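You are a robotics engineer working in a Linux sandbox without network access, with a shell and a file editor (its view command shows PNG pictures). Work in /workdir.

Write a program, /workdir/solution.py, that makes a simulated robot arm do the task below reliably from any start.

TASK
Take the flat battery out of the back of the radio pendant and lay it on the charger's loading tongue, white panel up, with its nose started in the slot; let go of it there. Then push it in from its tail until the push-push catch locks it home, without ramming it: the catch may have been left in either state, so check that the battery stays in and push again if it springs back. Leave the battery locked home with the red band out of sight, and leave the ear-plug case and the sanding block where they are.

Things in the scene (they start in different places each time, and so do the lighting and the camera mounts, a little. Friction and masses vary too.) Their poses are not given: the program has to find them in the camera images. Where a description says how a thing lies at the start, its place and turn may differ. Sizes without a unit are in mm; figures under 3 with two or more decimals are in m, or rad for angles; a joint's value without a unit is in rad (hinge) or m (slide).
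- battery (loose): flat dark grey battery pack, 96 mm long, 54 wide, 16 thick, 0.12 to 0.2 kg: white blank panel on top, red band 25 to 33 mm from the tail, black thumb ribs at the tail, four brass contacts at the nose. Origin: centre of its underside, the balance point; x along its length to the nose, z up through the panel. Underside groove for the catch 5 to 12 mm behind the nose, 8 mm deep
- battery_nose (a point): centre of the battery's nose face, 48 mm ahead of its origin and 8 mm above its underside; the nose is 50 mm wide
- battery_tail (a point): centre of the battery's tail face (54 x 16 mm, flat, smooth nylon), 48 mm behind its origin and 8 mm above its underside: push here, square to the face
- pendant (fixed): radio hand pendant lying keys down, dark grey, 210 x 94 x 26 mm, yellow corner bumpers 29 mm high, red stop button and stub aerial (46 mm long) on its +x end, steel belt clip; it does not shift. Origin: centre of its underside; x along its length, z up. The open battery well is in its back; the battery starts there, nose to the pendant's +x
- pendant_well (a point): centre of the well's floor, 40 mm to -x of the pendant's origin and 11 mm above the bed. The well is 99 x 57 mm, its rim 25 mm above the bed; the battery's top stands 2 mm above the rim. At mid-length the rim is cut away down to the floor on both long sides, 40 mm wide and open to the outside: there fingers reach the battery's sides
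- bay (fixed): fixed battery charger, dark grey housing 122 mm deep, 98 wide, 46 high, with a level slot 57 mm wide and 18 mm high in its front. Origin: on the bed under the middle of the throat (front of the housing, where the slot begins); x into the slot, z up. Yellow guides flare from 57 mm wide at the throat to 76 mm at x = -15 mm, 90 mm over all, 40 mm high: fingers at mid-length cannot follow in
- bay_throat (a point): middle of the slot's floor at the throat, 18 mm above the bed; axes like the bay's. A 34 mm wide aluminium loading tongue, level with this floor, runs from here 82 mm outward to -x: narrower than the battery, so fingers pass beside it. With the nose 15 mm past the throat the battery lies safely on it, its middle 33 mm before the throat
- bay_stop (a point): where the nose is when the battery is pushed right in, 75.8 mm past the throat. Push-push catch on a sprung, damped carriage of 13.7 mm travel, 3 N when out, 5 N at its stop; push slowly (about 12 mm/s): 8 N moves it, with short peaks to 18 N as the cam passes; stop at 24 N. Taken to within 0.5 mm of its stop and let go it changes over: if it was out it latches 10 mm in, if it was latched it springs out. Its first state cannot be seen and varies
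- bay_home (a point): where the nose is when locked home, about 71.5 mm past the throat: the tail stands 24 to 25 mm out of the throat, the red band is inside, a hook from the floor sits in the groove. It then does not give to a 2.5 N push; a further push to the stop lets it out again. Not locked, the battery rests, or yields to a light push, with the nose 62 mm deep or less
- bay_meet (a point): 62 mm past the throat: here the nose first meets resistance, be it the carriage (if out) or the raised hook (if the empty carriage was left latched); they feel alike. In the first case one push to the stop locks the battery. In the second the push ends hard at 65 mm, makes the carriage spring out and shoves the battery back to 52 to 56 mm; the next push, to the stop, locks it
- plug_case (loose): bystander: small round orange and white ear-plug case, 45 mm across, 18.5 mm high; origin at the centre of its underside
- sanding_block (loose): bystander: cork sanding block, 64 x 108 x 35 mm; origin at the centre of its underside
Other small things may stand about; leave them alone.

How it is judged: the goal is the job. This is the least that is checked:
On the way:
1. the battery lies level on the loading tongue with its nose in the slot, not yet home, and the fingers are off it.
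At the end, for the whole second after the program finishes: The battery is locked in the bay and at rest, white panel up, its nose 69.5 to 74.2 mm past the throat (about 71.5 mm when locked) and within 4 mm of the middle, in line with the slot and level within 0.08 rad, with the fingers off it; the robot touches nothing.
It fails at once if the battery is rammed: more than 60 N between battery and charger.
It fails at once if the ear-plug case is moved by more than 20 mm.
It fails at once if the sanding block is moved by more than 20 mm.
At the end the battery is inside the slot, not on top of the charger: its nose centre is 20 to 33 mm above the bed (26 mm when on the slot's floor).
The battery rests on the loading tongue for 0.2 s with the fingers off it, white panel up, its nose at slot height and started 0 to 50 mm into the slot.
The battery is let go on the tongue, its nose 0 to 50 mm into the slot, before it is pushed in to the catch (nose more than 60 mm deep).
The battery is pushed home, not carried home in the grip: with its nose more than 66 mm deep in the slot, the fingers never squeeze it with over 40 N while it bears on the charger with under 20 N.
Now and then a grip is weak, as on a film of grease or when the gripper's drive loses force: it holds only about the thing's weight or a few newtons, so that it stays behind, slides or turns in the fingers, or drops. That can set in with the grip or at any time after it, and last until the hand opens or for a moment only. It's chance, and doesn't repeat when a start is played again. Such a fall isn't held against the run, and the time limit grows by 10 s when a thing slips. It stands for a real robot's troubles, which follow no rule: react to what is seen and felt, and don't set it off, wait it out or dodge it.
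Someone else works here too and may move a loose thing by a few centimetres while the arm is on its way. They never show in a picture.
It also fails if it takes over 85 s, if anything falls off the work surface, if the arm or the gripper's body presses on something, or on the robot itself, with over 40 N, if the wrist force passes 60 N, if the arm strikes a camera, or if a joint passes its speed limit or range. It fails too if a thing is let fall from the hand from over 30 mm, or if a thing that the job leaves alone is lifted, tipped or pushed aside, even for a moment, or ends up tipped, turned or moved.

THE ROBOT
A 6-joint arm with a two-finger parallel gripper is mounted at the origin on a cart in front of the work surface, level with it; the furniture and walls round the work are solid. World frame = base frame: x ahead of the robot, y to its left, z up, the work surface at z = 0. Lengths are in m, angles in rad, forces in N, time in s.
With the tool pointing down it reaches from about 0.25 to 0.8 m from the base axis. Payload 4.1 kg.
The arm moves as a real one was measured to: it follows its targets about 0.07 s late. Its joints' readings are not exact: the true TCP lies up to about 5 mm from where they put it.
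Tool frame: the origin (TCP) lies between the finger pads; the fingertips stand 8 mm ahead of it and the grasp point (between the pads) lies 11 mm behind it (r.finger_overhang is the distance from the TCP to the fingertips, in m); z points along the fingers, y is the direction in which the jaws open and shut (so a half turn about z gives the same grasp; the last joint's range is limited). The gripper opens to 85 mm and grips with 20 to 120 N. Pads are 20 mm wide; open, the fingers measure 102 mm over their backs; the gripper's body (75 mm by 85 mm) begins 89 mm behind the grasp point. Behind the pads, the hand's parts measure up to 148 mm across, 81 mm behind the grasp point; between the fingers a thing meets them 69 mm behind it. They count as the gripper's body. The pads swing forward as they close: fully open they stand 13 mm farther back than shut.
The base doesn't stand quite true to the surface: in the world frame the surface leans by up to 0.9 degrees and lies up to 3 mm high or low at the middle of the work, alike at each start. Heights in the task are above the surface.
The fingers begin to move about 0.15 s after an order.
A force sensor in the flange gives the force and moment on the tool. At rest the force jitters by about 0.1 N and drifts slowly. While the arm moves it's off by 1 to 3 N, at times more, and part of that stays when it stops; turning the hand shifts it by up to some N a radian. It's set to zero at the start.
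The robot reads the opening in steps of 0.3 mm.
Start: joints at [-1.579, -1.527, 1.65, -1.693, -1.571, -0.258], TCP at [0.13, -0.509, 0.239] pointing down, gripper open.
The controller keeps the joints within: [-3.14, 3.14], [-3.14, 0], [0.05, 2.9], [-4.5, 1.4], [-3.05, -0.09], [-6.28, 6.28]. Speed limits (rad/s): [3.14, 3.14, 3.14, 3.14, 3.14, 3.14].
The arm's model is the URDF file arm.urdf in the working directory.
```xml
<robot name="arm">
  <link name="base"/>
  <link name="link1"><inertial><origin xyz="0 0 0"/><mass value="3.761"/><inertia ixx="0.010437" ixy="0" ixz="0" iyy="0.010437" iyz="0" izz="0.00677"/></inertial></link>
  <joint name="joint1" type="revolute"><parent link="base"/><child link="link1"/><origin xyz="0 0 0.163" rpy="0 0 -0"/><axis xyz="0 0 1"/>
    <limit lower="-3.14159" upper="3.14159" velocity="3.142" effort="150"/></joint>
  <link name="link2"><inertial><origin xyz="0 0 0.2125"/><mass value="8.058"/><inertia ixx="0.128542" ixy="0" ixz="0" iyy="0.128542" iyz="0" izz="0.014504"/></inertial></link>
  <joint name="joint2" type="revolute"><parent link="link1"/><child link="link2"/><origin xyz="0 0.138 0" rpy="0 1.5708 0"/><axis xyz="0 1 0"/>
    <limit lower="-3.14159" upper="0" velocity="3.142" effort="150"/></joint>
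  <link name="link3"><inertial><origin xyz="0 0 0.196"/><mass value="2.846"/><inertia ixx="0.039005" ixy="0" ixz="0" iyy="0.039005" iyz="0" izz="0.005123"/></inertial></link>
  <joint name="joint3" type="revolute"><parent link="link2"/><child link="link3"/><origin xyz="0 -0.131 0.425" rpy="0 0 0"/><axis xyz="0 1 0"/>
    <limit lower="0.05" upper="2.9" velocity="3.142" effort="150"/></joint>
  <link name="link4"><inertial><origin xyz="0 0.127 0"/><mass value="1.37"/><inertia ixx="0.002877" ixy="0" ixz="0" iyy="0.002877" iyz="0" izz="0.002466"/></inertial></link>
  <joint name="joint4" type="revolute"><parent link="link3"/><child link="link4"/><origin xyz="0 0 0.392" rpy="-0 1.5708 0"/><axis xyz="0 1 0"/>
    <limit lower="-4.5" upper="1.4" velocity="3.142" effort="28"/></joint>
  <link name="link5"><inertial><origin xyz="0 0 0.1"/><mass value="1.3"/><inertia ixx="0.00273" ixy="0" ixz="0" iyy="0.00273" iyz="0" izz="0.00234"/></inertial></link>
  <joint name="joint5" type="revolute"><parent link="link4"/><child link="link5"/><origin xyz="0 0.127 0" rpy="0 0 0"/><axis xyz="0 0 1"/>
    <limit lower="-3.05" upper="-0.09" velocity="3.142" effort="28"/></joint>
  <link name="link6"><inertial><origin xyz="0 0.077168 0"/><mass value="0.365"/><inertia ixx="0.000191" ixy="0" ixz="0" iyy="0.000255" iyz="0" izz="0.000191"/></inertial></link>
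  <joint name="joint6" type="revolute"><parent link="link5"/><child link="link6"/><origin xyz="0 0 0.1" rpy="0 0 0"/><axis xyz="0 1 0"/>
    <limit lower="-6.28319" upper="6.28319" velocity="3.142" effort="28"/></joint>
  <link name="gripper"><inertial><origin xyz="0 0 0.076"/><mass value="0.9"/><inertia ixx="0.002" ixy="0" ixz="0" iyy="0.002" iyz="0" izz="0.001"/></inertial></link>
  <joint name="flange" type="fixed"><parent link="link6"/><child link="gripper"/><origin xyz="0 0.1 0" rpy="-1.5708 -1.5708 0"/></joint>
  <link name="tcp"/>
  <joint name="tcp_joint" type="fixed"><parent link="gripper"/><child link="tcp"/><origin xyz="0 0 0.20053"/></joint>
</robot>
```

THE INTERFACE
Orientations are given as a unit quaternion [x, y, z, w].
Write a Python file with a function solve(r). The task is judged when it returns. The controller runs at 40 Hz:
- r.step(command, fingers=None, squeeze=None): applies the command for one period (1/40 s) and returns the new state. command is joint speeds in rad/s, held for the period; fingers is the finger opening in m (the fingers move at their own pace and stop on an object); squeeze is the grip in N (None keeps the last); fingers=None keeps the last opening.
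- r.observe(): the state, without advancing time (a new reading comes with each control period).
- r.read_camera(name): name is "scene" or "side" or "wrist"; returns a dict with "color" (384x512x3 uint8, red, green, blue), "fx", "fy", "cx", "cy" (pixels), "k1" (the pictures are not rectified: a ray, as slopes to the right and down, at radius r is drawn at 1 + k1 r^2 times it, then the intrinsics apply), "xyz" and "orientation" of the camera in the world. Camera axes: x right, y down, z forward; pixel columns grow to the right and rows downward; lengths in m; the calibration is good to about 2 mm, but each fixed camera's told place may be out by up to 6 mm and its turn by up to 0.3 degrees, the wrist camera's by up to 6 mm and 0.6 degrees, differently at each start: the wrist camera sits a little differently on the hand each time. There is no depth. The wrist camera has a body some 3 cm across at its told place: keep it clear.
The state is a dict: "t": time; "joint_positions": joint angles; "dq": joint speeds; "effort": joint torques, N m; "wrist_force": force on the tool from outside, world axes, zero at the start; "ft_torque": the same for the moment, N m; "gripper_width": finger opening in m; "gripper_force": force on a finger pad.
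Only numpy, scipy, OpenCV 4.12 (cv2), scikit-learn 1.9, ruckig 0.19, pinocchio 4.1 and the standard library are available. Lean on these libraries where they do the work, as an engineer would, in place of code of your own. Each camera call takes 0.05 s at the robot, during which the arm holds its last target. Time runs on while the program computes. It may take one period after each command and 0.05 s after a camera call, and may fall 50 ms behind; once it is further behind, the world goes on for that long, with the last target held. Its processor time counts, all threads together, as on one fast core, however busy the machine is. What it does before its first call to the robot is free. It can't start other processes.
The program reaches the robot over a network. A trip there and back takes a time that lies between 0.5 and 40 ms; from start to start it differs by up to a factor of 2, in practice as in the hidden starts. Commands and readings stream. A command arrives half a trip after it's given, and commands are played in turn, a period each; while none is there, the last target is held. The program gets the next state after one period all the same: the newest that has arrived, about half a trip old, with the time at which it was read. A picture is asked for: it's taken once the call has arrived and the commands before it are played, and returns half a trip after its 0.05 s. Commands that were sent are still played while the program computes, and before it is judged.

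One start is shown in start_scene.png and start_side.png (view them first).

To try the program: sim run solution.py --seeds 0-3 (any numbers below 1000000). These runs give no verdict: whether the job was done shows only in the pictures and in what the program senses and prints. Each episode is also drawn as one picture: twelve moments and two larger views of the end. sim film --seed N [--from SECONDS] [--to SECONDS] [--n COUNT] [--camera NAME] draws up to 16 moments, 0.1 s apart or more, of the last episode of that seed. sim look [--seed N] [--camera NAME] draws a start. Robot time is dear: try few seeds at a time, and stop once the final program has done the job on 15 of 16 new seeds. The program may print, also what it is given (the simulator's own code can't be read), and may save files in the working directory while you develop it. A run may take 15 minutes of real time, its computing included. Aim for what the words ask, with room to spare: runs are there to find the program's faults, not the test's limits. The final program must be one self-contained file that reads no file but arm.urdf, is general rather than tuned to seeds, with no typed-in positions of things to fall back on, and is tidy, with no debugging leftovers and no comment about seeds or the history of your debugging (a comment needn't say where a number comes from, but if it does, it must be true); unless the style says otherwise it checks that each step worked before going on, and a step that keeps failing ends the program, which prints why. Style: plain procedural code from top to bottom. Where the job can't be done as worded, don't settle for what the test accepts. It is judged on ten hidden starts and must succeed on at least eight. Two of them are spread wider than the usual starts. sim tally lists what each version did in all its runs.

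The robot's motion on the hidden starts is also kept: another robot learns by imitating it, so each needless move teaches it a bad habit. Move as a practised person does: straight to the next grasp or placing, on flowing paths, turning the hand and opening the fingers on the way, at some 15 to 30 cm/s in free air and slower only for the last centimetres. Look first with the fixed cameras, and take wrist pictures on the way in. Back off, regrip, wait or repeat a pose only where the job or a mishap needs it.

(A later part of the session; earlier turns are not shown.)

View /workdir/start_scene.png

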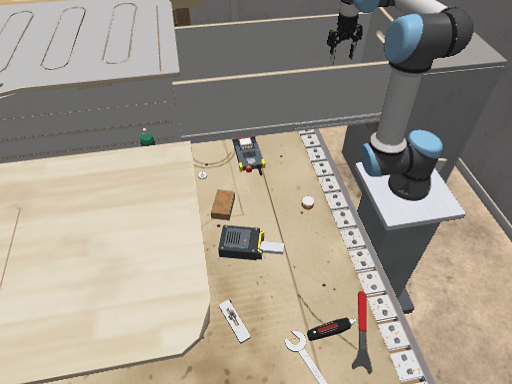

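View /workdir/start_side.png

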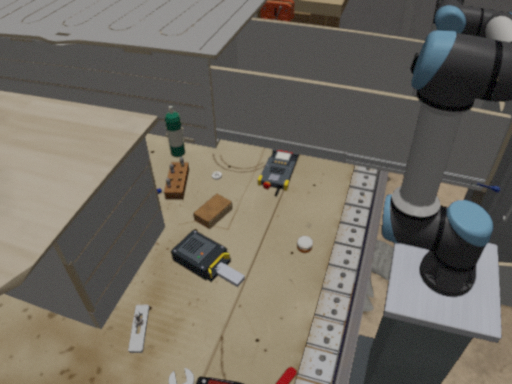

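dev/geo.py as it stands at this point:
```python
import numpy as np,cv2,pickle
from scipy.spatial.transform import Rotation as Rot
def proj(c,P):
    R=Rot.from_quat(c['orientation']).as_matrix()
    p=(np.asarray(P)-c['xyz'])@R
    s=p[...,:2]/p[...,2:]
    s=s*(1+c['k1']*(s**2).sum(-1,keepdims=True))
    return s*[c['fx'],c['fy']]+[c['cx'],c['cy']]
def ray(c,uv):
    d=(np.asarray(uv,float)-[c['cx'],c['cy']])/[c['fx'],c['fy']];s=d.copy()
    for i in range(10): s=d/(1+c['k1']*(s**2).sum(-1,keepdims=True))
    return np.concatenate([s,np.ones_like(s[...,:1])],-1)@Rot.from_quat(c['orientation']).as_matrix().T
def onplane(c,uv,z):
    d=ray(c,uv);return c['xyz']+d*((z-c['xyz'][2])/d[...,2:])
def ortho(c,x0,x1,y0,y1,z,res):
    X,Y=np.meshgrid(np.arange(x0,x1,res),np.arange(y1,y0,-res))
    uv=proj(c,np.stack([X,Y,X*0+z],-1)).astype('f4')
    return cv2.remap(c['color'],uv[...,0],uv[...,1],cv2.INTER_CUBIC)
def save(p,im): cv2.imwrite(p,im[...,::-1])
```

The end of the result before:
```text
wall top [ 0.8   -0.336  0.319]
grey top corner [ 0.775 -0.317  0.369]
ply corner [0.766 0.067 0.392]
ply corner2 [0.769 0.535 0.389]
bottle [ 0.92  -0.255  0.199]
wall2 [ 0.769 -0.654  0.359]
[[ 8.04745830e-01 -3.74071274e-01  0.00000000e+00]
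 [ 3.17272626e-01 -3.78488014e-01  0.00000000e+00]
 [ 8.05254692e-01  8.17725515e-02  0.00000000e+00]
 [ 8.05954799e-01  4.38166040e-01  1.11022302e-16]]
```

```bash
cd /workdir; for s in $(seq 4 33); do sim look --seed $s; done >/dev/null; python3 -c "
import cv2,numpy as np
ims=[cv2.imread(f'pics/look_{i}.png')[110:330,150:400] for i in range(6,36)]
cv2.imwrite('/tmp/a.png',np.vstack([np.hstack(ims[i:i+6]) for i in range(0,30,6)]))
"
cat > dev/explore.py <<'E'
import pickle,numpy as np,pinocchio as pin
from scipy.spatial.transform import Rotation as Rot
M=pin.buildModelFromUrdf('arm.urdf');D=M.createData();F=M.getFrameId('tcp');DT=.025
def fk(q):
    pin.framesForwardKinematics(M,D,q);return D.oMf[F].copy()
def ik(p,q):
    T=pin.SE3(Rot.from_euler('ZYX',[p[3],0,np.pi]).as_matrix(),p[:3].copy())
    for i in range(3):
        e=pin.log6(fk(q).actInv(T)).vector
        q=q+np.linalg.solve(pin.computeFrameJacobian(M,D,q,F),e)
    return q
def solve(r):
    log=[];pics=[]
    s=r.observe();q=s['joint_positions'].copy();T=fk(q)
    p=np.r_[T.translation,np.arctan2(T.rotation[1,0],T.rotation[0,0])]
    def snap(names=('wrist',)):
        for n in names:
            c=r.read_camera(n);pics.append((n,c,r.observe()))
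    def go(ws,v=.25,f=None,settle=10,snapat=()):
        nonlocal q,p
        pts=[p]
        for w in ws:
            w=np.array(w);n=int(max(np.linalg.norm(w[:3]-pts[-1][:3])/v,abs(w[3]-pts[-1][3])/1.2)/DT)+1
            pts+=list(np.linspace(pts[-1],w,n+1)[1:])
        k=np.hanning(18);k/=k.sum();P=np.pad(pts,((17,17+settle),(0,0)),'edge')
        P=np.stack([np.convolve(P[:,i],k,'valid') for i in range(4)],1)
        for i,p in enumerate(P):
            q2=ik(p,q);s=r.step((q2-q)/DT,fingers=f);q=q2;log.append((q,p,s))
            if i in snapat: snap()
    snap(('scene','side','wrist'))
    go([[.14,-.49,.40,-1.3],[.3,-.3,.40,-.6]]);snap()
    go([[.5,-.1,.2,-.24]],snapat=(40,));snap()
    go([[.52,-.07,.10,-.24]]);snap()
    go([[.46,-.055,.06,-.24]]);snap()
    go([[.5,0,.12,0],[.616,.185,.16,1.57]]);snap()
    go([[.616,.185,.09,1.57]]);snap()
    go([[.616,.185,.05,1.57]]);snap(('scene','side','wrist'))
    for f in (.07,.054,.02,0):
        go([p],f=f,settle=14);snap()
    pickle.dump((pics,log),open('data/explore.pkl','wb'))
E
sim run dev/explore.py --seeds 0
```

View /tmp/a.png

```text
seed 0: ran (16.34 s)
  peaks (forces smoothed over 0.04 s; joint_speed as a share of its limit): {'wrist_N': 2.98, 'joint_speed': 0.3}
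seed 0 drawn, picture: /workdir/pics/film_3_0.png
1 run
```

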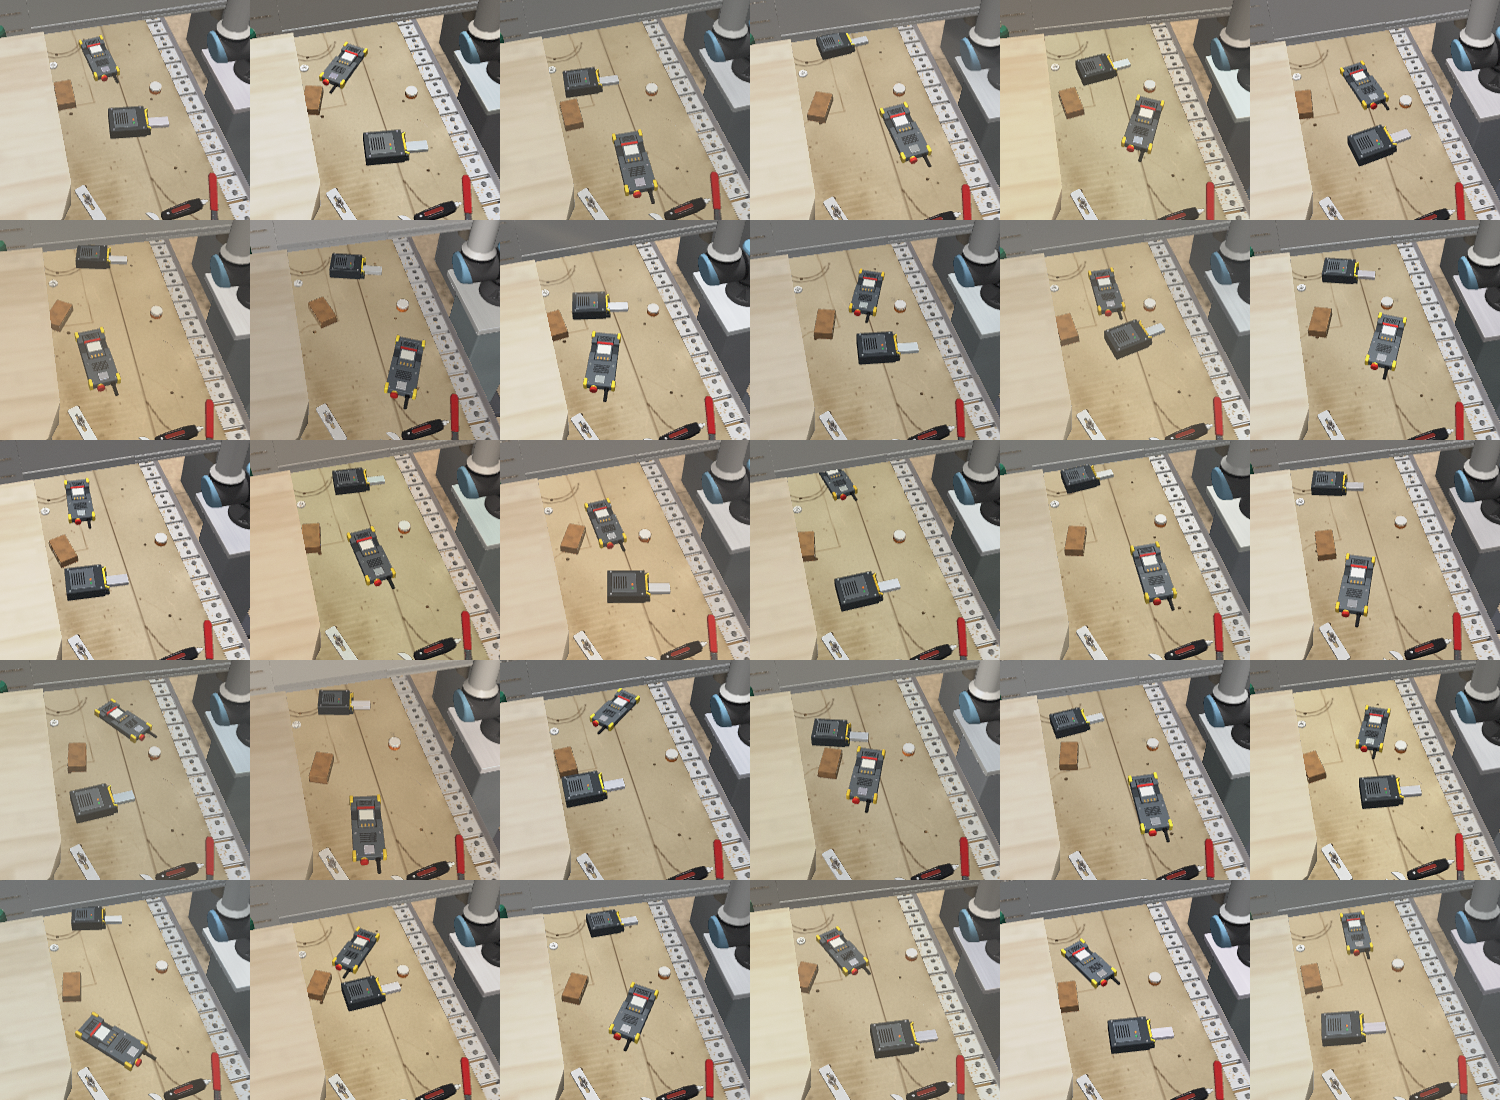

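```bash
cd /workdir; sim look --seed 19 --camera side; sim look --seed 20 --camera side; python3 -c "
import cv2,numpy as np,pickle
ims=[cv2.resize(cv2.imread(f'pics/look_{i}.png')[40:260,100:400],None,fx=2.5,fy=2.5,interpolation=cv2.INTER_CUBIC) for i in (21,22,36,37)]
cv2.imwrite('/tmp/a.png',np.vstack([np.hstack(ims[:2]),np.hstack(ims[2:])]))
pics,log=pickle.load(open('data/explore.pkl','rb'))
w=[c['color'][...,::-1] for n,c,s in pics if n=='wrist'];print(len(w))
cv2.imwrite('/tmp/b.png',np.vstack([np.hstack(w[i:i+3]) for i in (1,4,7,10)]))
"
```

View /tmp/a.png

View /tmp/b.png

View /workdir/pics/film_3_0.png

```text
picture: /workdir/pics/look_36.png
picture: /workdir/pics/look_37.png
13
```

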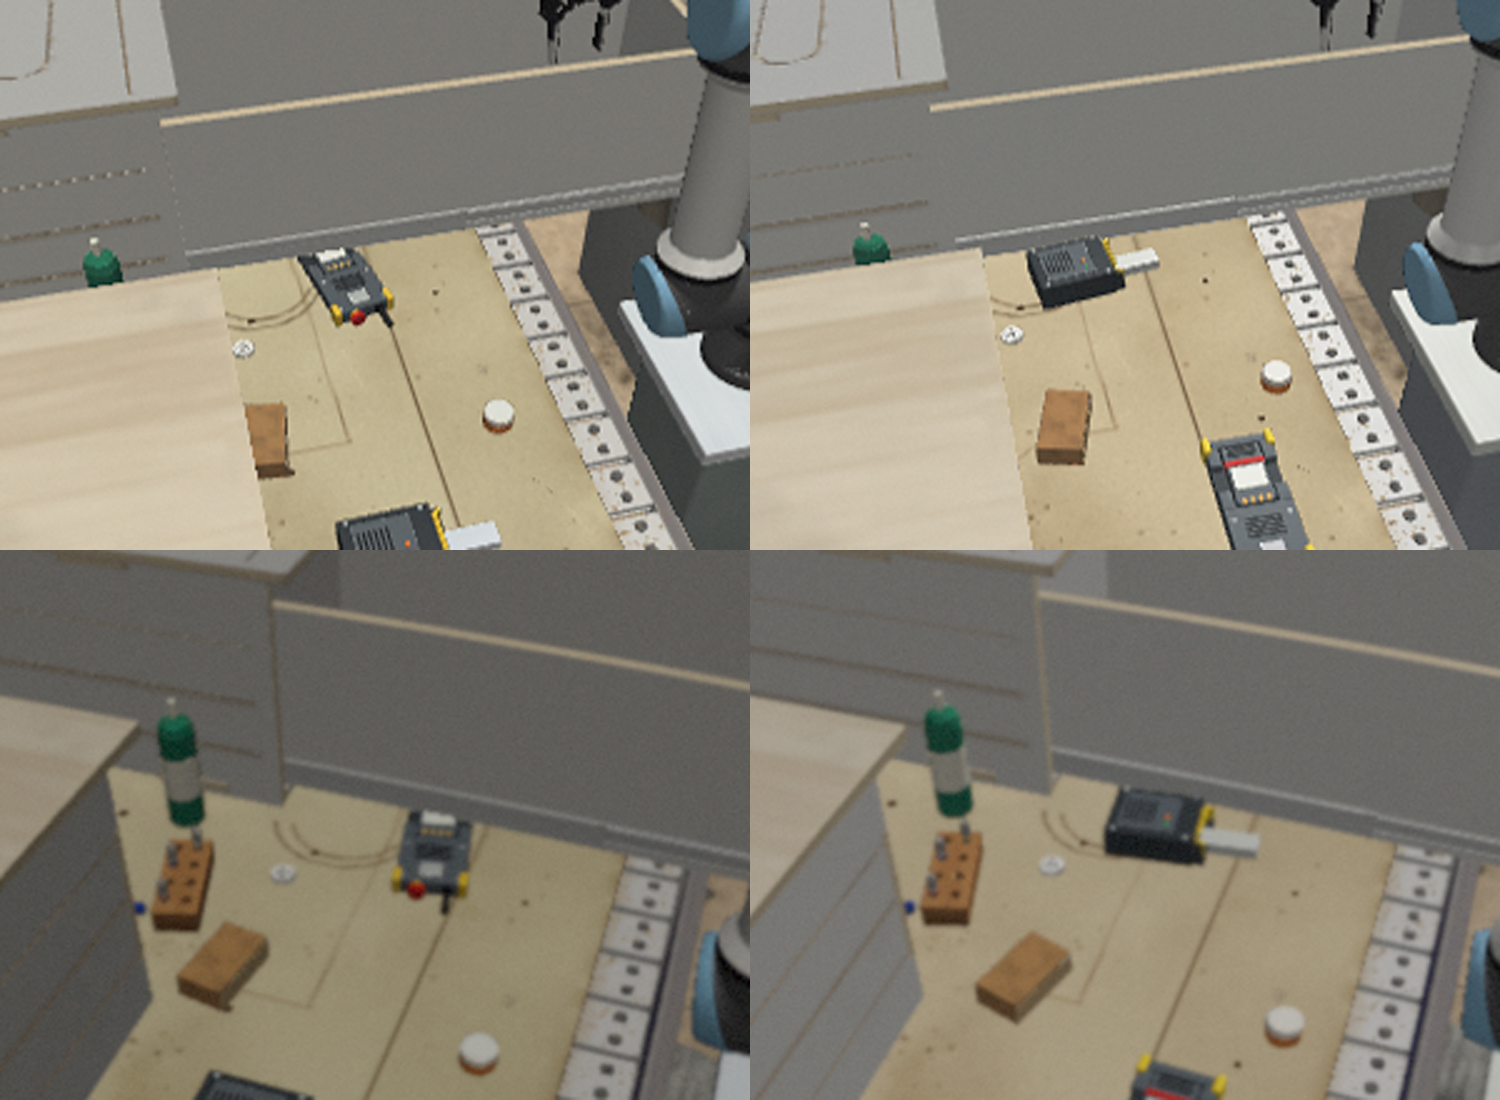

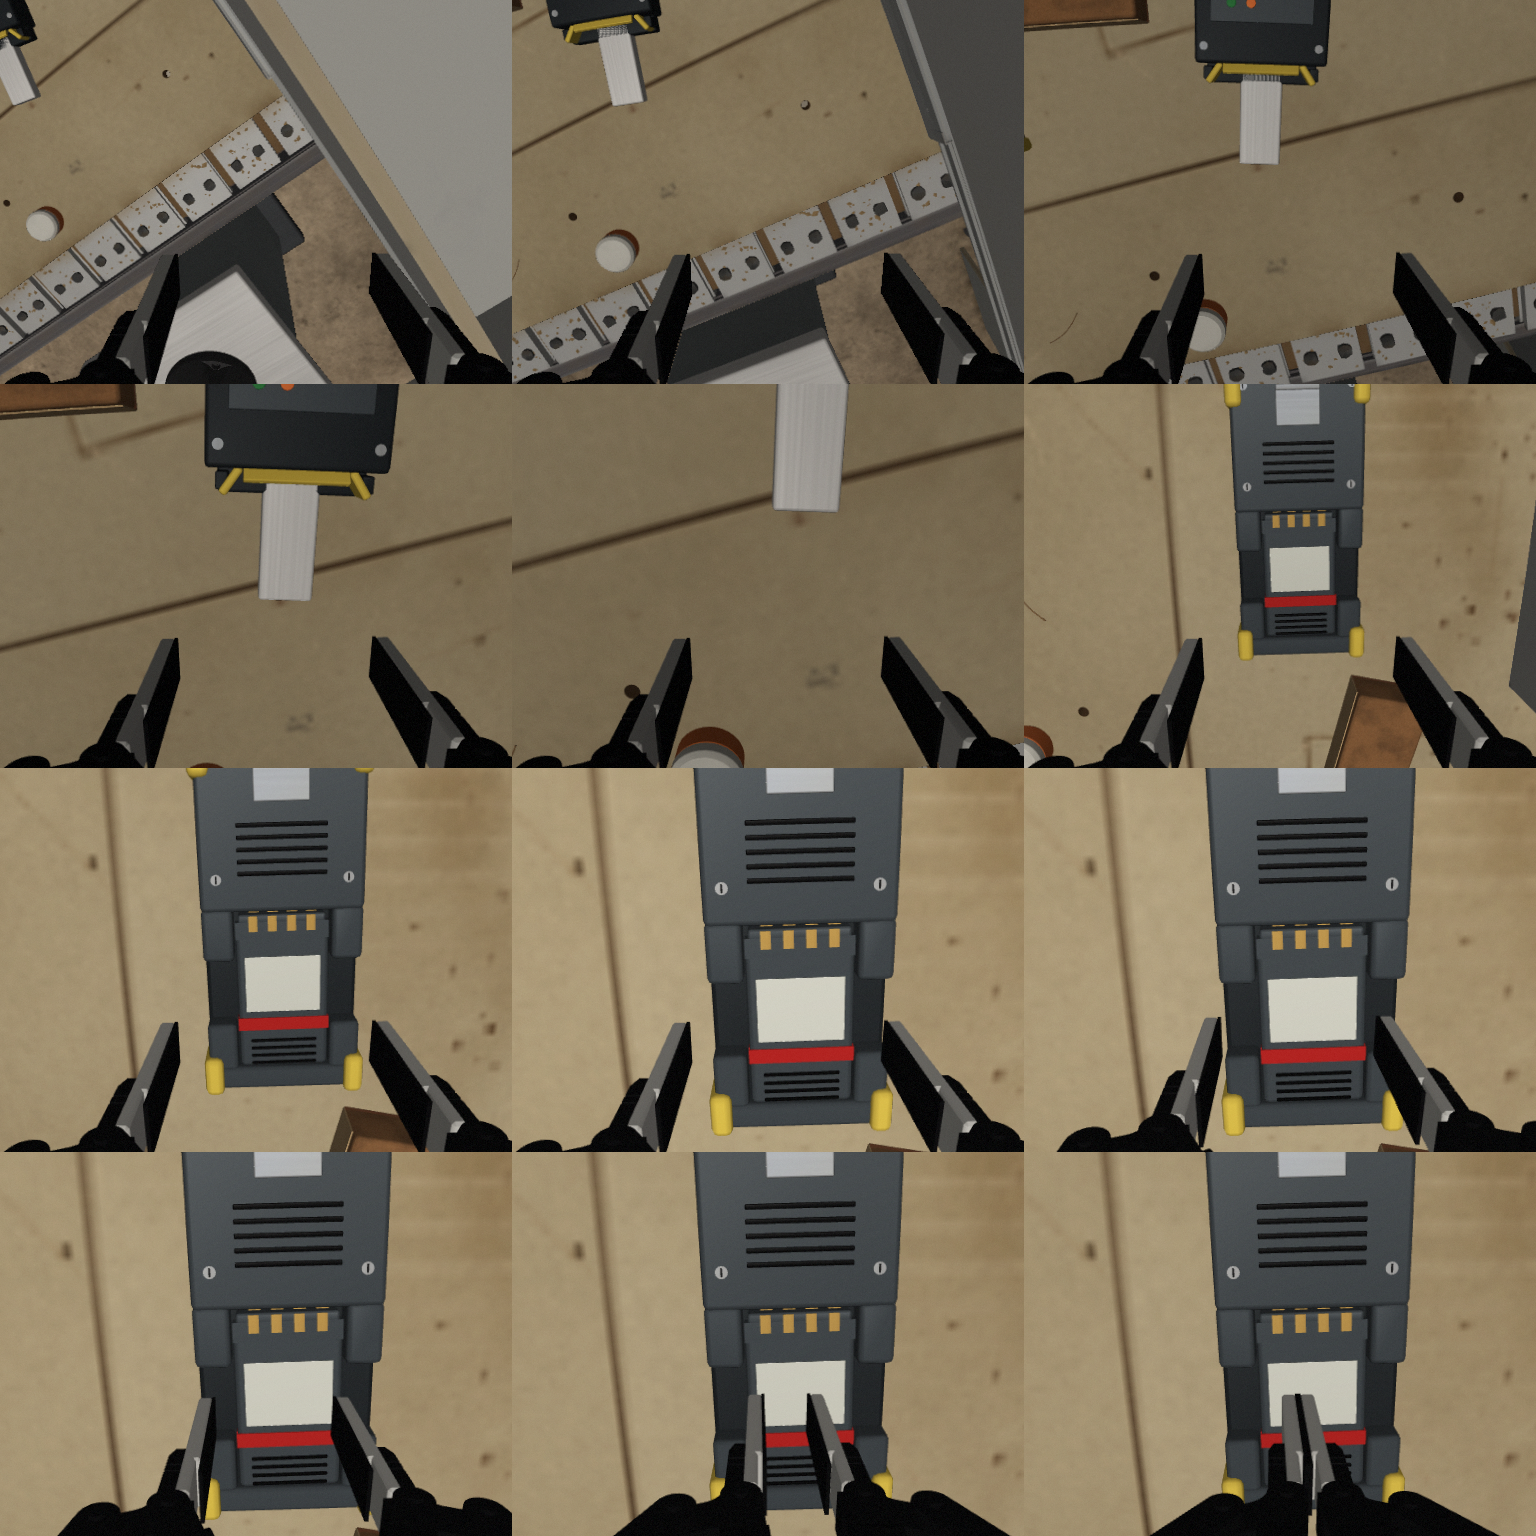

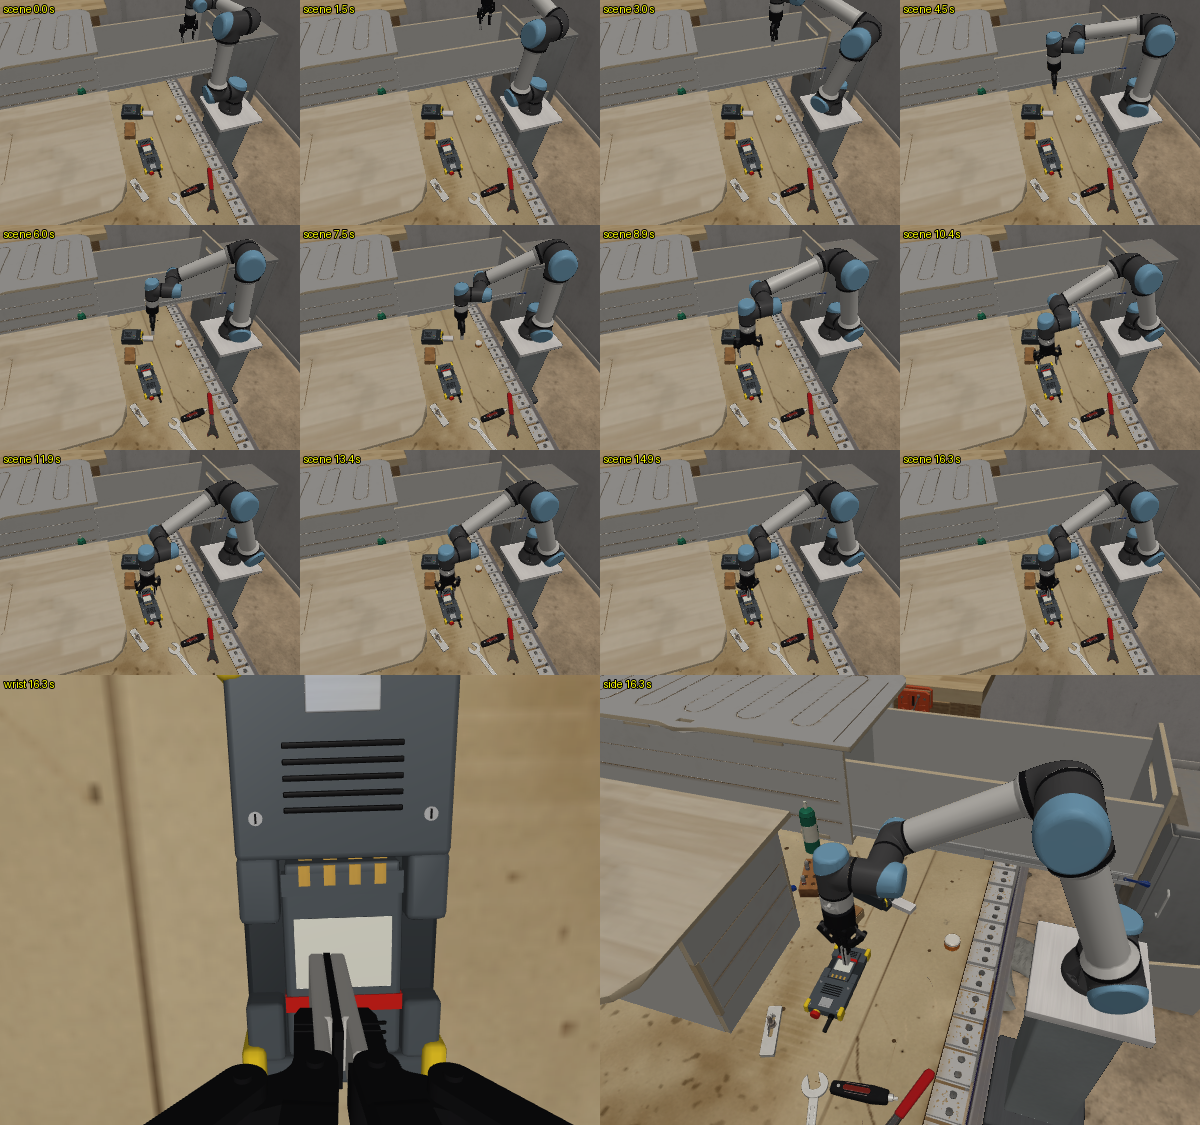

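```bash
cd /workdir/dev; python3 -c "
from geo import *
pics,log=pickle.load(open('../data/explore.pkl','rb'))
w=[c for n,c,s in pics if n=='wrist']
for n,c,s in pics: print(n,c['xyz'].round(4),round(s['t'],3),s['gripper_width'],s['wrist_force'].round(2))
save('/tmp/a.png',cv2.resize(np.hstack([w[1]['color'],w[2]['color']]),None,fx=2,fy=2,interpolation=cv2.INTER_CUBIC))
for i in range(0,len(log),12):
    q,p,s=log[i];print(i,round(s['t'],3),((s['joint_positions']-q)*1000).round(2),s['wrist_force'].round(2),s['gripper_width'])
"
```

View /tmp/a.png

```text
scene [0.7797 0.9102 1.1082] 0.05 0.08553999999999999 [-0.04 -0.01  0.02]
side [0.248  0.8439 0.9762] 0.1 0.08553999999999999 [-0.01 -0.12  0.06]
wrist [ 0.1609 -0.5875  0.4193] 0.15 0.08553999999999999 [-0.02  0.08 -0.06]
wrist [ 0.3754 -0.3386  0.5801] 2.55 0.08553999999999999 [-4.63 -0.69 -0.45]
wrist [ 0.4863 -0.219   0.4753] 3.633 0.08553999999999999 [-3.47  0.74 -3.95]
wrist [ 0.5842 -0.1096  0.3801] 4.758 0.08553999999999999 [-5.65 -2.02 -0.02]
wrist [ 0.6042 -0.0796  0.2801] 5.958 0.08553999999999999 [-5.63 -1.77 -0.32]
wrist [ 0.5442 -0.0646  0.2401] 7.008 0.08553999999999999 [-5.45 -1.61 -0.15]
wrist [0.6054 0.2691 0.3401] 9.458 0.08553999999999999 [ -3.53 -10.46   0.08]
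wrist [0.6054 0.2691 0.2701] 10.508 0.08553999999999999 [ -3.46 -10.55   0.05]
scene [0.7797 0.9102 1.1082] 11.433 0.08553999999999999 [ -4.04 -10.3   -0.25]
side [0.248  0.8439 0.9762] 11.483 0.08553999999999999 [ -4.12 -10.5   -0.42]
wrist [0.6054 0.2691 0.2301] 11.542 0.08553999999999999 [ -4.1  -10.59  -0.37]
wrist [0.6054 0.2691 0.2301] 12.417 0.070077 [ -4.01 -10.56  -0.6 ]
wrist [0.6054 0.2691 0.2301] 13.292 0.053956 [ -3.95 -10.4   -0.29]
wrist [0.6054 0.2691 0.2301] 14.167 0.020069 [ -3.92 -10.32  -0.25]
wrist [0.6054 0.2691 0.2301] 15.042 0.0 [ -4.04 -10.49  -0.45]
0 0.175 [ 0.    0.08 -0.11  0.14 -0.01  0.02] [0.03 0.1  0.07] 0.08553999999999999
12 0.475 [-1.380e+00  5.020e+00  2.316e+01 -2.674e+01 -1.000e-02  7.000e-02] [ 0.59 -0.28 -2.24] 0.08553999999999999
24 0.775 [-1.940e+00  4.000e-02  3.899e+01 -3.905e+01 -1.000e-02  4.000e-02] [-1.77  0.42  0.46] 0.08553999999999999
36 1.075 [-11.46   6.88  13.23 -20.97  -0.08  10.74] [-1.52  0.07  1.23] 0.08553999999999999
48 1.375 [-24.8   16.56 -15.58  -0.99   0.    18.44] [-1.64  1.4  -1.53] 0.08553999999999999
60 1.675 [-2.944e+01  1.119e+01 -9.720e+00 -1.530e+00  1.000e-02  1.372e+01] [-2.96 -0.8  -0.11] 0.08553999999999999
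72 1.975 [-29.78   4.67  -3.93  -0.86   0.03   8.46] [-3.28 -0.94 -0.09] 0.08553999999999999
84 2.275 [ 0.13 -0.15 -0.02  0.01  0.04  0.11] [-4.63 -0.25 -0.08] 0.08553999999999999
96 2.625 [-0.04  0.   -0.05  0.04  0.01 -0.02] [-4.52 -0.83 -0.31] 0.08553999999999999
108 2.925 [-26.28   3.55 -23.35  19.22  -0.11 -11.96] [-3.55 -1.65  0.22] 0.08553999999999999
120 3.225 [-3.006e+01 -2.410e+00 -2.087e+01  2.318e+01 -1.000e-02 -1.420e+01] [-4.72 -2.4   0.67] 0.08553999999999999
132 3.525 [-2.914e+01 -8.830e+00 -1.517e+01  2.391e+01 -1.000e-02 -1.333e+01] [-4.1  -1.11 -0.94] 0.08553999999999999
144 3.883 [-2.742e+01 -1.488e+01 -9.310e+00  2.401e+01 -1.000e-02 -1.147e+01] [-4.15 -1.83 -0.23] 0.08553999999999999
156 4.183 [-22.05 -17.59  -3.    20.55   0.03  -8.09] [-4.85 -3.11 -0.27] 0.08553999999999999
168 4.483 [ 0.08  0.13  0.07  0.29  0.04 -0.09] [-5.47 -1.71 -0.04] 0.08553999999999999
180 4.833 [-0.01 -0.02 -0.04  0.05  0.   -0.01] [-5.74 -2.1   0.21] 0.08553999999999999
192 5.133 [ -8.7  -12.65 -19.2   30.54  -0.04  -8.49] [-7.14 -2.68 -0.37] 0.08553999999999999
204 5.433 [ -6.94 -14.06 -11.67  26.23   0.03  -6.99] [-5.39 -1.91 -1.12] 0.08553999999999999
216 5.733 [ 0.06  0.17  0.03  0.12  0.   -0.02] [-5.3  -2.22  0.39] 0.08553999999999999
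228 6.083 [ 0.09  0.52 -1.28  0.71  0.    0.09] [-5.33 -1.75 -0.22] 0.08553999999999999
240 6.383 [ 3.860e+00  1.695e+01 -4.221e+01  2.477e+01  2.000e-02  3.870e+00] [-5.37 -2.58  0.33] 0.08553999999999999
252 6.683 [ 0.21  0.46 -1.3   1.36 -0.01  0.22] [-5.35 -1.55 -0.25] 0.08553999999999999
264 7.033 [ 0.01 -0.   -0.01  0.   -0.01  0.01] [-5.41 -1.72 -0.27] 0.08553999999999999
276 7.333 [-17.26   1.2   20.48 -20.72  -0.12  10.65] [-6.1  -3.26 -1.33] 0.08553999999999999
288 7.633 [-21.39  -6.65  26.44 -20.18   0.    30.52] [-6.92 -2.86 -0.09] 0.08553999999999999
300 7.933 [-1.858e+01 -1.225e+01  1.897e+01 -6.840e+00 -1.000e-02  5.429e+01] [-7.09 -2.51  0.92] 0.08553999999999999
312 8.233 [-1.684e+01 -1.350e+01  2.135e+01 -7.850e+00 -1.000e-02  5.612e+01] [-6.94 -6.87  0.79] 0.08553999999999999
324 8.533 [-1.518e+01 -1.474e+01  2.386e+01 -9.110e+00  1.000e-02  5.778e+01] [-5.83 -7.27 -0.98] 0.08553999999999999
336 8.833 [-1.328e+01 -1.558e+01  2.592e+01 -1.034e+01  1.000e-02  5.771e+01] [-4.91 -9.75 -1.11] 0.08553999999999999
348 9.133 [-0.24 -0.45  0.94 -0.57  0.04  2.73] [ -3.42 -10.25   0.11] 0.08553999999999999
360 9.483 [-0.   -0.   -0.01 -0.   -0.    0.01] [ -3.46 -10.51   0.06] 0.08553999999999999
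372 9.783 [  0.03  -7.48 -17.59  23.6   -0.    -0.  ] [ -3.61 -10.46   1.36] 0.08553999999999999
384 10.083 [-3.000e-02 -3.640e+00 -5.560e+00  1.045e+01  1.000e-02 -0.000e+00] [-3.29 -9.63 -1.2 ] 0.08553999999999999
396 10.383 [ 0.01  0.04 -0.01  0.   -0.    0.01] [ -3.65 -10.74   0.02] 0.08553999999999999
408 10.733 [ 0.01 -4.05 -5.38  8.78 -0.    0.01] [ -3.5  -10.8    0.94] 0.08553999999999999
420 11.033 [-0.03 -2.98 -2.99  7.    0.01  0.01] [ -3.46 -10.9   -0.97] 0.08553999999999999
432 11.333 [-0.    0.02 -0.01  0.   -0.    0.01] [ -4.15 -10.63  -0.32] 0.08553999999999999
444 11.792 [ 0.01 -0.01 -0.01  0.   -0.    0.01] [ -3.76 -10.55  -0.91] 0.07205099999999999
456 12.092 [-0.   -0.01 -0.01  0.    0.01  0.01] [ -3.71 -10.49  -0.22] 0.070077
468 12.442 [ 0.01 -0.01 -0.01  0.   -0.    0.01] [ -4.02 -10.29  -0.34] 0.070077
480 12.742 [ 0.01  0.   -0.01  0.    0.01  0.01] [ -3.81 -10.56  -0.27] 0.053956
492 13.042 [-0.   -0.01  0.    0.   -0.    0.01] [ -3.85 -10.4   -0.18] 0.053956
504 13.392 [-0.   -0.01  0.   -0.01 -0.    0.01] [ -3.64 -10.49  -0.22] 0.053956
516 13.692 [-0.    0.    0.    0.    0.01  0.01] [ -3.73 -10.29  -0.12] 0.020398
528 13.992 [-0.   -0.01  0.    0.   -0.   -0.  ] [ -3.82 -10.59  -0.2 ] 0.020069
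540 14.342 [ 0.01  0.   -0.01  0.    0.01  0.01] [ -4.03 -10.52  -0.34] 0.017436999999999998
552 14.642 [ 0.01 -0.01 -0.01  0.   -0.    0.01] [ -3.97 -10.65  -0.45] 0.0
564 14.942 [-0.    0.   -0.01 -0.01 -0.    0.01] [ -3.97 -10.7   -0.33] 0.0
```

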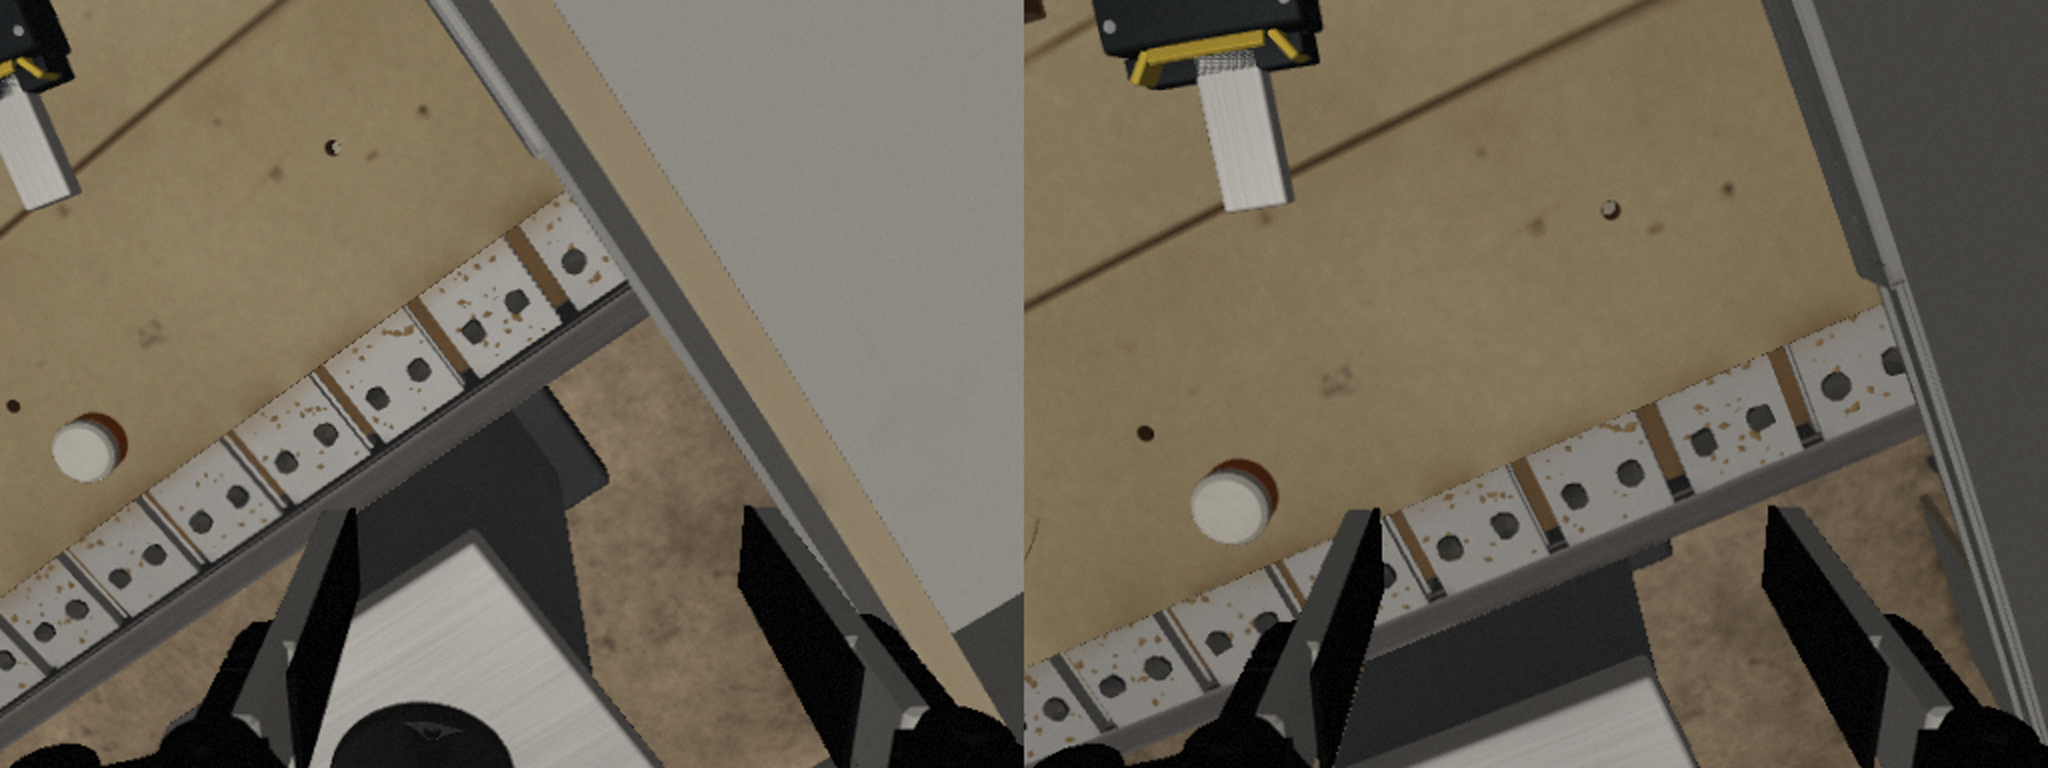

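```bash
cd /workdir/dev; cat > t1.py <<'E'
from geo import *
pics,log=pickle.load(open('../data/explore.pkl','rb'))
w=[c for n,c,s in pics if n=='wrist'];sc=pics[0][1];sd=pics[1][1]
def yz(obs):
    A=np.zeros((2,2));B=np.zeros(2)
    for c,u in obs:
        v=ray(c,u)[1:];v/=np.linalg.norm(v);M=np.eye(2)-np.outer(v,v);A+=M;B+=M@c['xyz'][1:]
    return np.linalg.solve(A,B).round(3)
a=np.array
print('top front edge',yz([(w[1],a([490,0])/2),(w[1],a([857,573])/2),(sc,a([800,234])/3),(sd,a([900,243])/3)]))
print('top back edge',yz([(w[1],a([553,0])/2),(sc,a([800,226])/3)]))
print('bottom',yz([(w[2],a([1761-1024,0])/2),(sc,a([700,425])/3),(sd,a([800,445])/3)]))
print('rail front',yz([(w[1],a([430,0])/2),(w[2],a([1790-1024,0])/2),(sc,a([700,408])/3)]))
print('rail back',yz([(w[2],a([1812-1024,0])/2),(sc,a([700,399])/3)]))
# poses of the look pictures' cameras from bench features
sift=cv2.SIFT_create(contrastThreshold=.01)
def feats(im): return sift.detectAndCompute(cv2.resize(cv2.cvtColor(im,cv2.COLOR_RGB2GRAY),None,fx=2,fy=2,interpolation=cv2.INTER_CUBIC),None)
k0,d0=feats(sc['color'])
out={}
for seed in range(34):
    im=cv2.imread(f'../pics/look_{seed+1 if seed<4 else seed+2}.png')[...,::-1].copy()
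    k1,d1=feats(im)
    m=[x for x,y in cv2.BFMatcher().knnMatch(d0,d1,k=2) if x.distance<.8*y.distance]
    u0=a([k0[x.queryIdx].pt for x in m])/2-.25;u1=a([k1[x.trainIdx].pt for x in m])/2-.25
    P=onplane(sc,u0,0);ok=(P[:,0]>.25)&(P[:,0]<.76)&(P[:,1]>-.37)
    K=a([[sc['fx'],0,sc['cx']],[0,sc['fy'],sc['cy']],[0,0,1]])
    _,rv,tv,inl=cv2.solvePnPRansac(P[ok],u1[ok],K,a([sc['k1'],0,0,0]),reprojectionError=1.,iterationsCount=500)
    R=cv2.Rodrigues(rv)[0];c=dict(sc,color=im,xyz=(-R.T@tv).ravel(),orientation=Rot.from_matrix(R.T).as_quat())
    out[seed]=c;print(seed,len(inl),c['xyz'].round(3),end='; ')
pickle.dump(out,open('../data/looks.pkl','wb'))
ims=[]
for s in (2,3,7,10,19,20,22,23,24,28,30,33):
    o=ortho(out[s],.3,.8,-.4,0,.028,.00125)
    for y in (-.2,-.25,-.3): cv2.line(o,(0,int(-y/.00125)),(400,int(-y/.00125)),(0,0,255))
    cv2.putText(o,str(s),(10,30),0,1,(255,0,0),2);ims.append(o)
save('/tmp/a.png',np.vstack([np.hstack(ims[i:i+4]) for i in (0,4,8)]))
E
python3 t1.py
```

View /tmp/a.png

```text
top front edge [-0.361  0.295]
top back edge [-0.376  0.299]
bottom [-0.354  0.024]
rail front [-0.352  0.063]
rail back [-0.361  0.069]
0 1760 [0.78  0.91  1.108]; 1 196 [0.79  0.935 1.115]; 2 109 [0.765 0.913 1.126]; 3 74 [0.746 0.91  1.16 ]; 4 165 [0.794 0.939 1.129]; 5 190 [0.783 0.938 1.108]; 6 210 [0.791 0.944 1.131]; 7 129 [0.766 0.931 1.102]; 8 166 [0.752 0.954 1.122]; 9 260 [0.779 0.941 1.11 ]; 10 85 [0.739 0.942 1.106]; 11 160 [0.763 0.936 1.13 ]; 12 200 [0.798 0.923 1.128]; 13 135 [0.775 0.939 1.111]; 14 272 [0.789 0.92  1.11 ]; 15 73 [0.742 0.921 1.129]; 16 92 [0.788 0.91  1.125]; 17 186 [0.781 0.918 1.114]; 18 114 [0.778 0.942 1.13 ]; 19 100 [0.784 0.914 1.119]; 20 133 [0.763 0.924 1.108]; 21 168 [0.773 0.919 1.142]; 22 77 [0.726 0.96  1.11 ]; 23 104 [0.764 0.919 1.118]; 24 217 [0.78  0.926 1.109]; 25 286 [0.772 0.909 1.11 ]; 26 181 [0.762 0.935 1.117]; 27 138 [0.789 0.948 1.122]; 28 171 [0.764 0.928 1.143]; 29 255 [0.797 0.922 1.146]; 30 150 [0.76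  0.915 1.145]; 31 135 [0.759 0.903 1.12 ]; 32 157 [0.785 0.916 1.111]; 33 268 [0.765 0.924 1.118];
```

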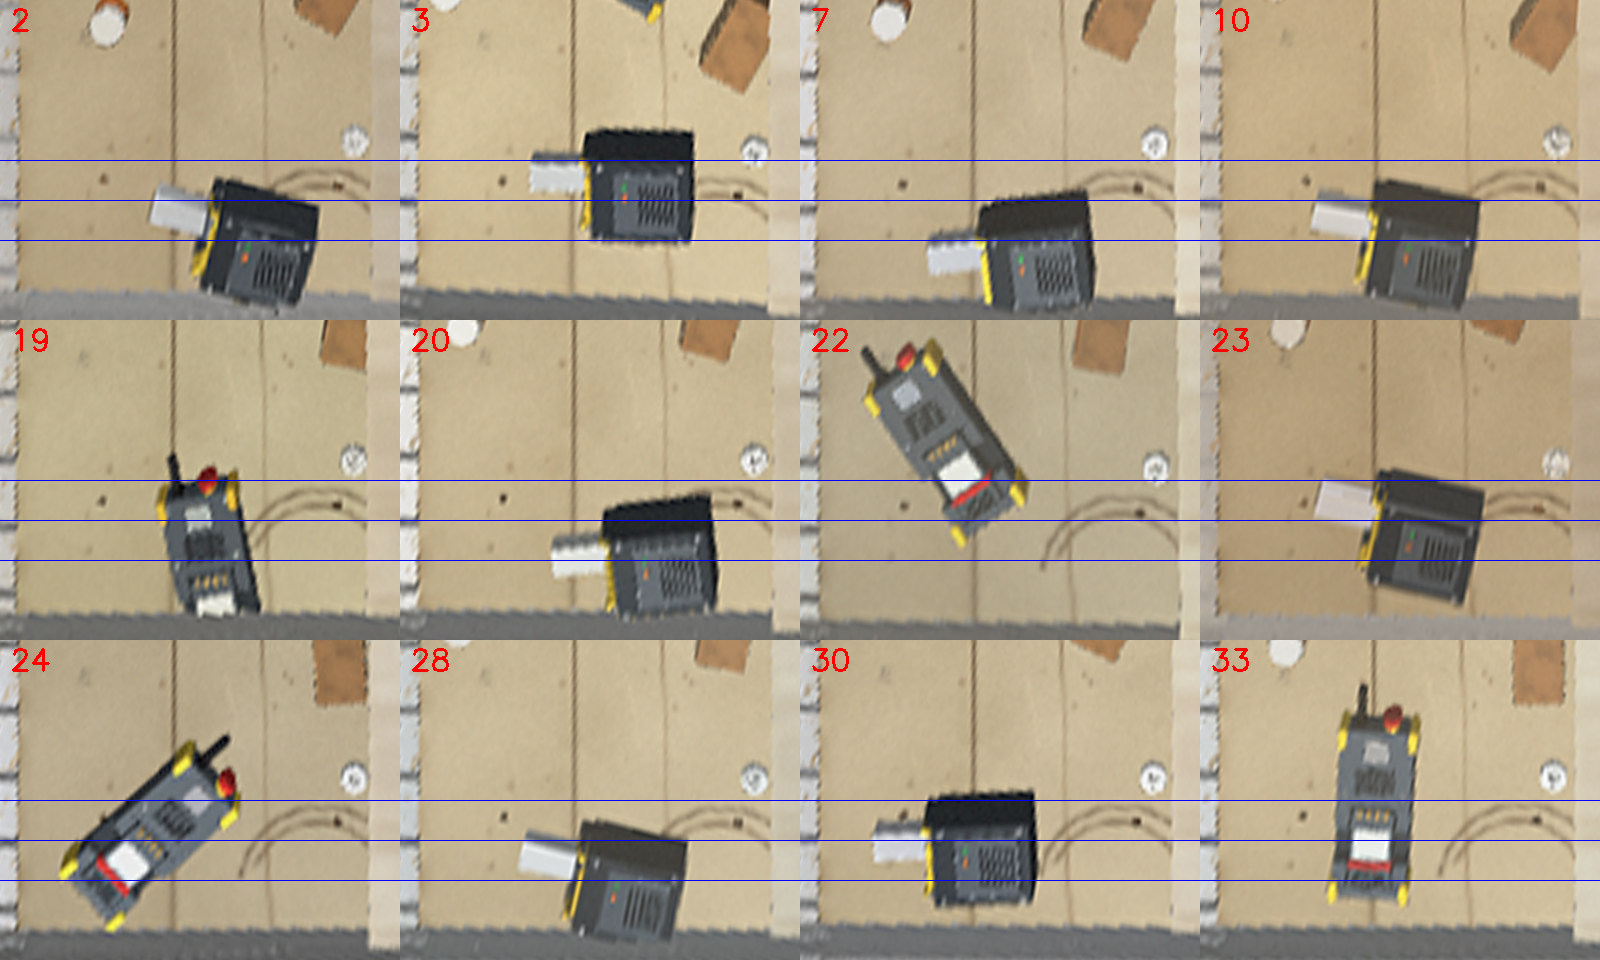

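```bash
cd /workdir; python3 - <<'E'
s=open('dev/explore.py').read()
s=s[:s.index("    snap(('scene','side','wrist'))\n    go([[.14")]
s+='''
    def creep(d,n,f=None):
        nonlocal q,p
        s0=r.observe()
        for i in range(n):
            p=p+np.array(d)*DT;q2=ik(p,q);s=r.step((q2-q)/DT,fingers=f);q=q2;log.append((q,p,s))
            df=s['wrist_force']-s0['wrist_force'];de=s['effort']-s0['effort']
            if i%16==0: print(p.round(4),df.round(1),de.round(1))
            if np.linalg.norm(df)>7 or (i>12 and abs(de[0]-e1)>5): print('touch',p.round(4),df.round(1),de.round(1));return
            if i<=12: e1=de[0]
    go([[.14,-.49,.36,-1.3],[.3,-.27,.36,-.6],[.48,-.24,.2,0],[.48,-.26,.08,0]],f=.06)
    creep([0,-.012,0,0],170)
    snap(('scene','side','wrist'))
    go([[.48,-.24,.08,0],[.48,-.24,.022,0]],v=.1)
    print('low')
    creep([0,-.012,0,0],230)
    snap(('scene','side','wrist'))
    go([[.48,-.24,.022,0]],v=.1)
    pickle.dump((pics,log),open('data/wall.pkl','wb'))
'''
open('dev/wall.py','w').write(s)
E
sim run dev/wall.py --seeds 0
```

```text
seed 0: ran (18.81 s)
  peaks (forces smoothed over 0.04 s; joint_speed as a share of its limit): {'wrist_N': 1.73, 'joint_speed': 0.2}
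  printed:
    [ 0.48   -0.2603  0.08    0.    ] [-0.   0.1 -0. ] [-0.5  0.3 -0.4 -0.   0.  -0. ]
    [ 0.48   -0.2651  0.08    0.    ] [0.4 0.1 0.4] [-0.1 -0.2 -0.1 -0.   0.  -0. ]
    [ 0.48   -0.2699  0.08    0.    ] [0.4 0.1 0.2] [-0.1 -0.4 -0.1 -0.   0.1 -0. ]
    [ 0.48   -0.2747  0.08    0.    ] [ 0.1 -0.2 -0.1] [-0.1 -0.7 -0.1 -0.   0.  -0. ]
    [ 0.48   -0.2795  0.08    0.    ] [ 0.1  0.3 -0.3] [-0.1 -1.  -0.1 -0.  -0.  -0. ]
    [ 0.48   -0.2843  0.08    0.    ] [ 0.3  0.1 -0. ] [-0.  -1.2 -0.1 -0.   0.   0. ]
    [ 0.48   -0.2891  0.08    0.    ] [ 0.6 -0.   0.2] [-0.  -1.4 -0.2 -0.   0.  -0. ]
    [ 0.48   -0.2939  0.08    0.    ] [ 0.1 -0.2  0.2] [-0.1 -1.6 -0.1 -0.1  0.   0. ]
    [ 0.48   -0.2987  0.08    0.    ] [-0.   0.3  0.1] [-0.1 -2.  -0.2 -0.1  0.  -0. ]
    [ 0.48   -0.3035  0.08    0.    ] [ 0.4 -0.2  0.4] [-0.1 -2.2 -0.2 -0.   0.   0. ]
    [ 0.48   -0.3083  0.08    0.    ] [0.7 0.5 0. ] [-0.1 -2.5 -0.2 -0.  -0.  -0. ]
    low
    [ 0.48   -0.2403  0.022   0.    ] [-0.1  0.3  0. ] [-0.5  0.4 -0.3 -0.  -0.  -0. ]
    [ 0.48   -0.2451  0.022   0.    ] [ 0.3  0.3 -0.3] [-0.1 -0.1 -0.   0.  -0.   0. ]
    [ 0.48   -0.2499  0.022   0.    ] [ 0.3  0.4 -0.7] [-0.1 -0.4 -0.   0.  -0.   0. ]
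    [ 0.48   -0.2547  0.022   0.    ] [ 0.2  0.2 -1.4] [-0.1 -0.6 -0.1  0.  -0.   0. ]
    [ 0.48   -0.2595  0.022   0.    ] [ 0.2  0.5 -0.6] [-0.1 -0.8 -0.1  0.   0.  -0. ]
    [ 0.48   -0.2643  0.022   0.    ] [ 0.   0.8 -0.7] [-0.1 -1.  -0.1  0.   0.  -0. ]
    [ 0.48   -0.2691  0.022   0.    ] [ 0.2  0.7 -0.8] [-0.  -1.2 -0.1 -0.   0.  -0. ]
    [ 0.48   -0.2739  0.022   0.    ] [ 0.4 -0.1 -0.7] [-0.1 -1.5 -0.2  0.  -0.   0. ]
    [ 0.48   -0.2787  0.022   0.    ] [-0.2  1.  -0.5] [-0.1 -1.7 -0.2  0.  -0.   0. ]
    [ 0.48   -0.2835  0.022   0.    ] [ 0.   0.5 -0.8] [-0.1 -2.  -0.2 -0.  -0.   0. ]
    [ 0.48   -0.2883  0.022   0.    ] [ 0.   0.9 -0.6] [-0.  -2.2 -0.3  0.  -0.   0. ]
    [ 0.48   -0.2931  0.022   0.    ] [ 0.1  0.1 -1.1] [-0.1 -2.4 -0.3  0.  -0.   0. ]
    [ 0.48   -0.2979  0.022   0.    ] [-0.1  0.5 -0.8] [-0.  -2.7 -0.3  0.  -0.   0. ]
    [ 0.48   -0.3027  0.022   0.    ] [ 0.5  0.4 -0.7] [-0.1 -2.9 -0.3  0.   0.  -0. ]
    [ 0.48   -0.3075  0.022   0.    ] [ 0.   0.7 -1. ] [-0.1 -3.2 -0.4  0.  -0.  -0. ]
seed 0 drawn, picture: /workdir/pics/film_4_0.png
1 run
```

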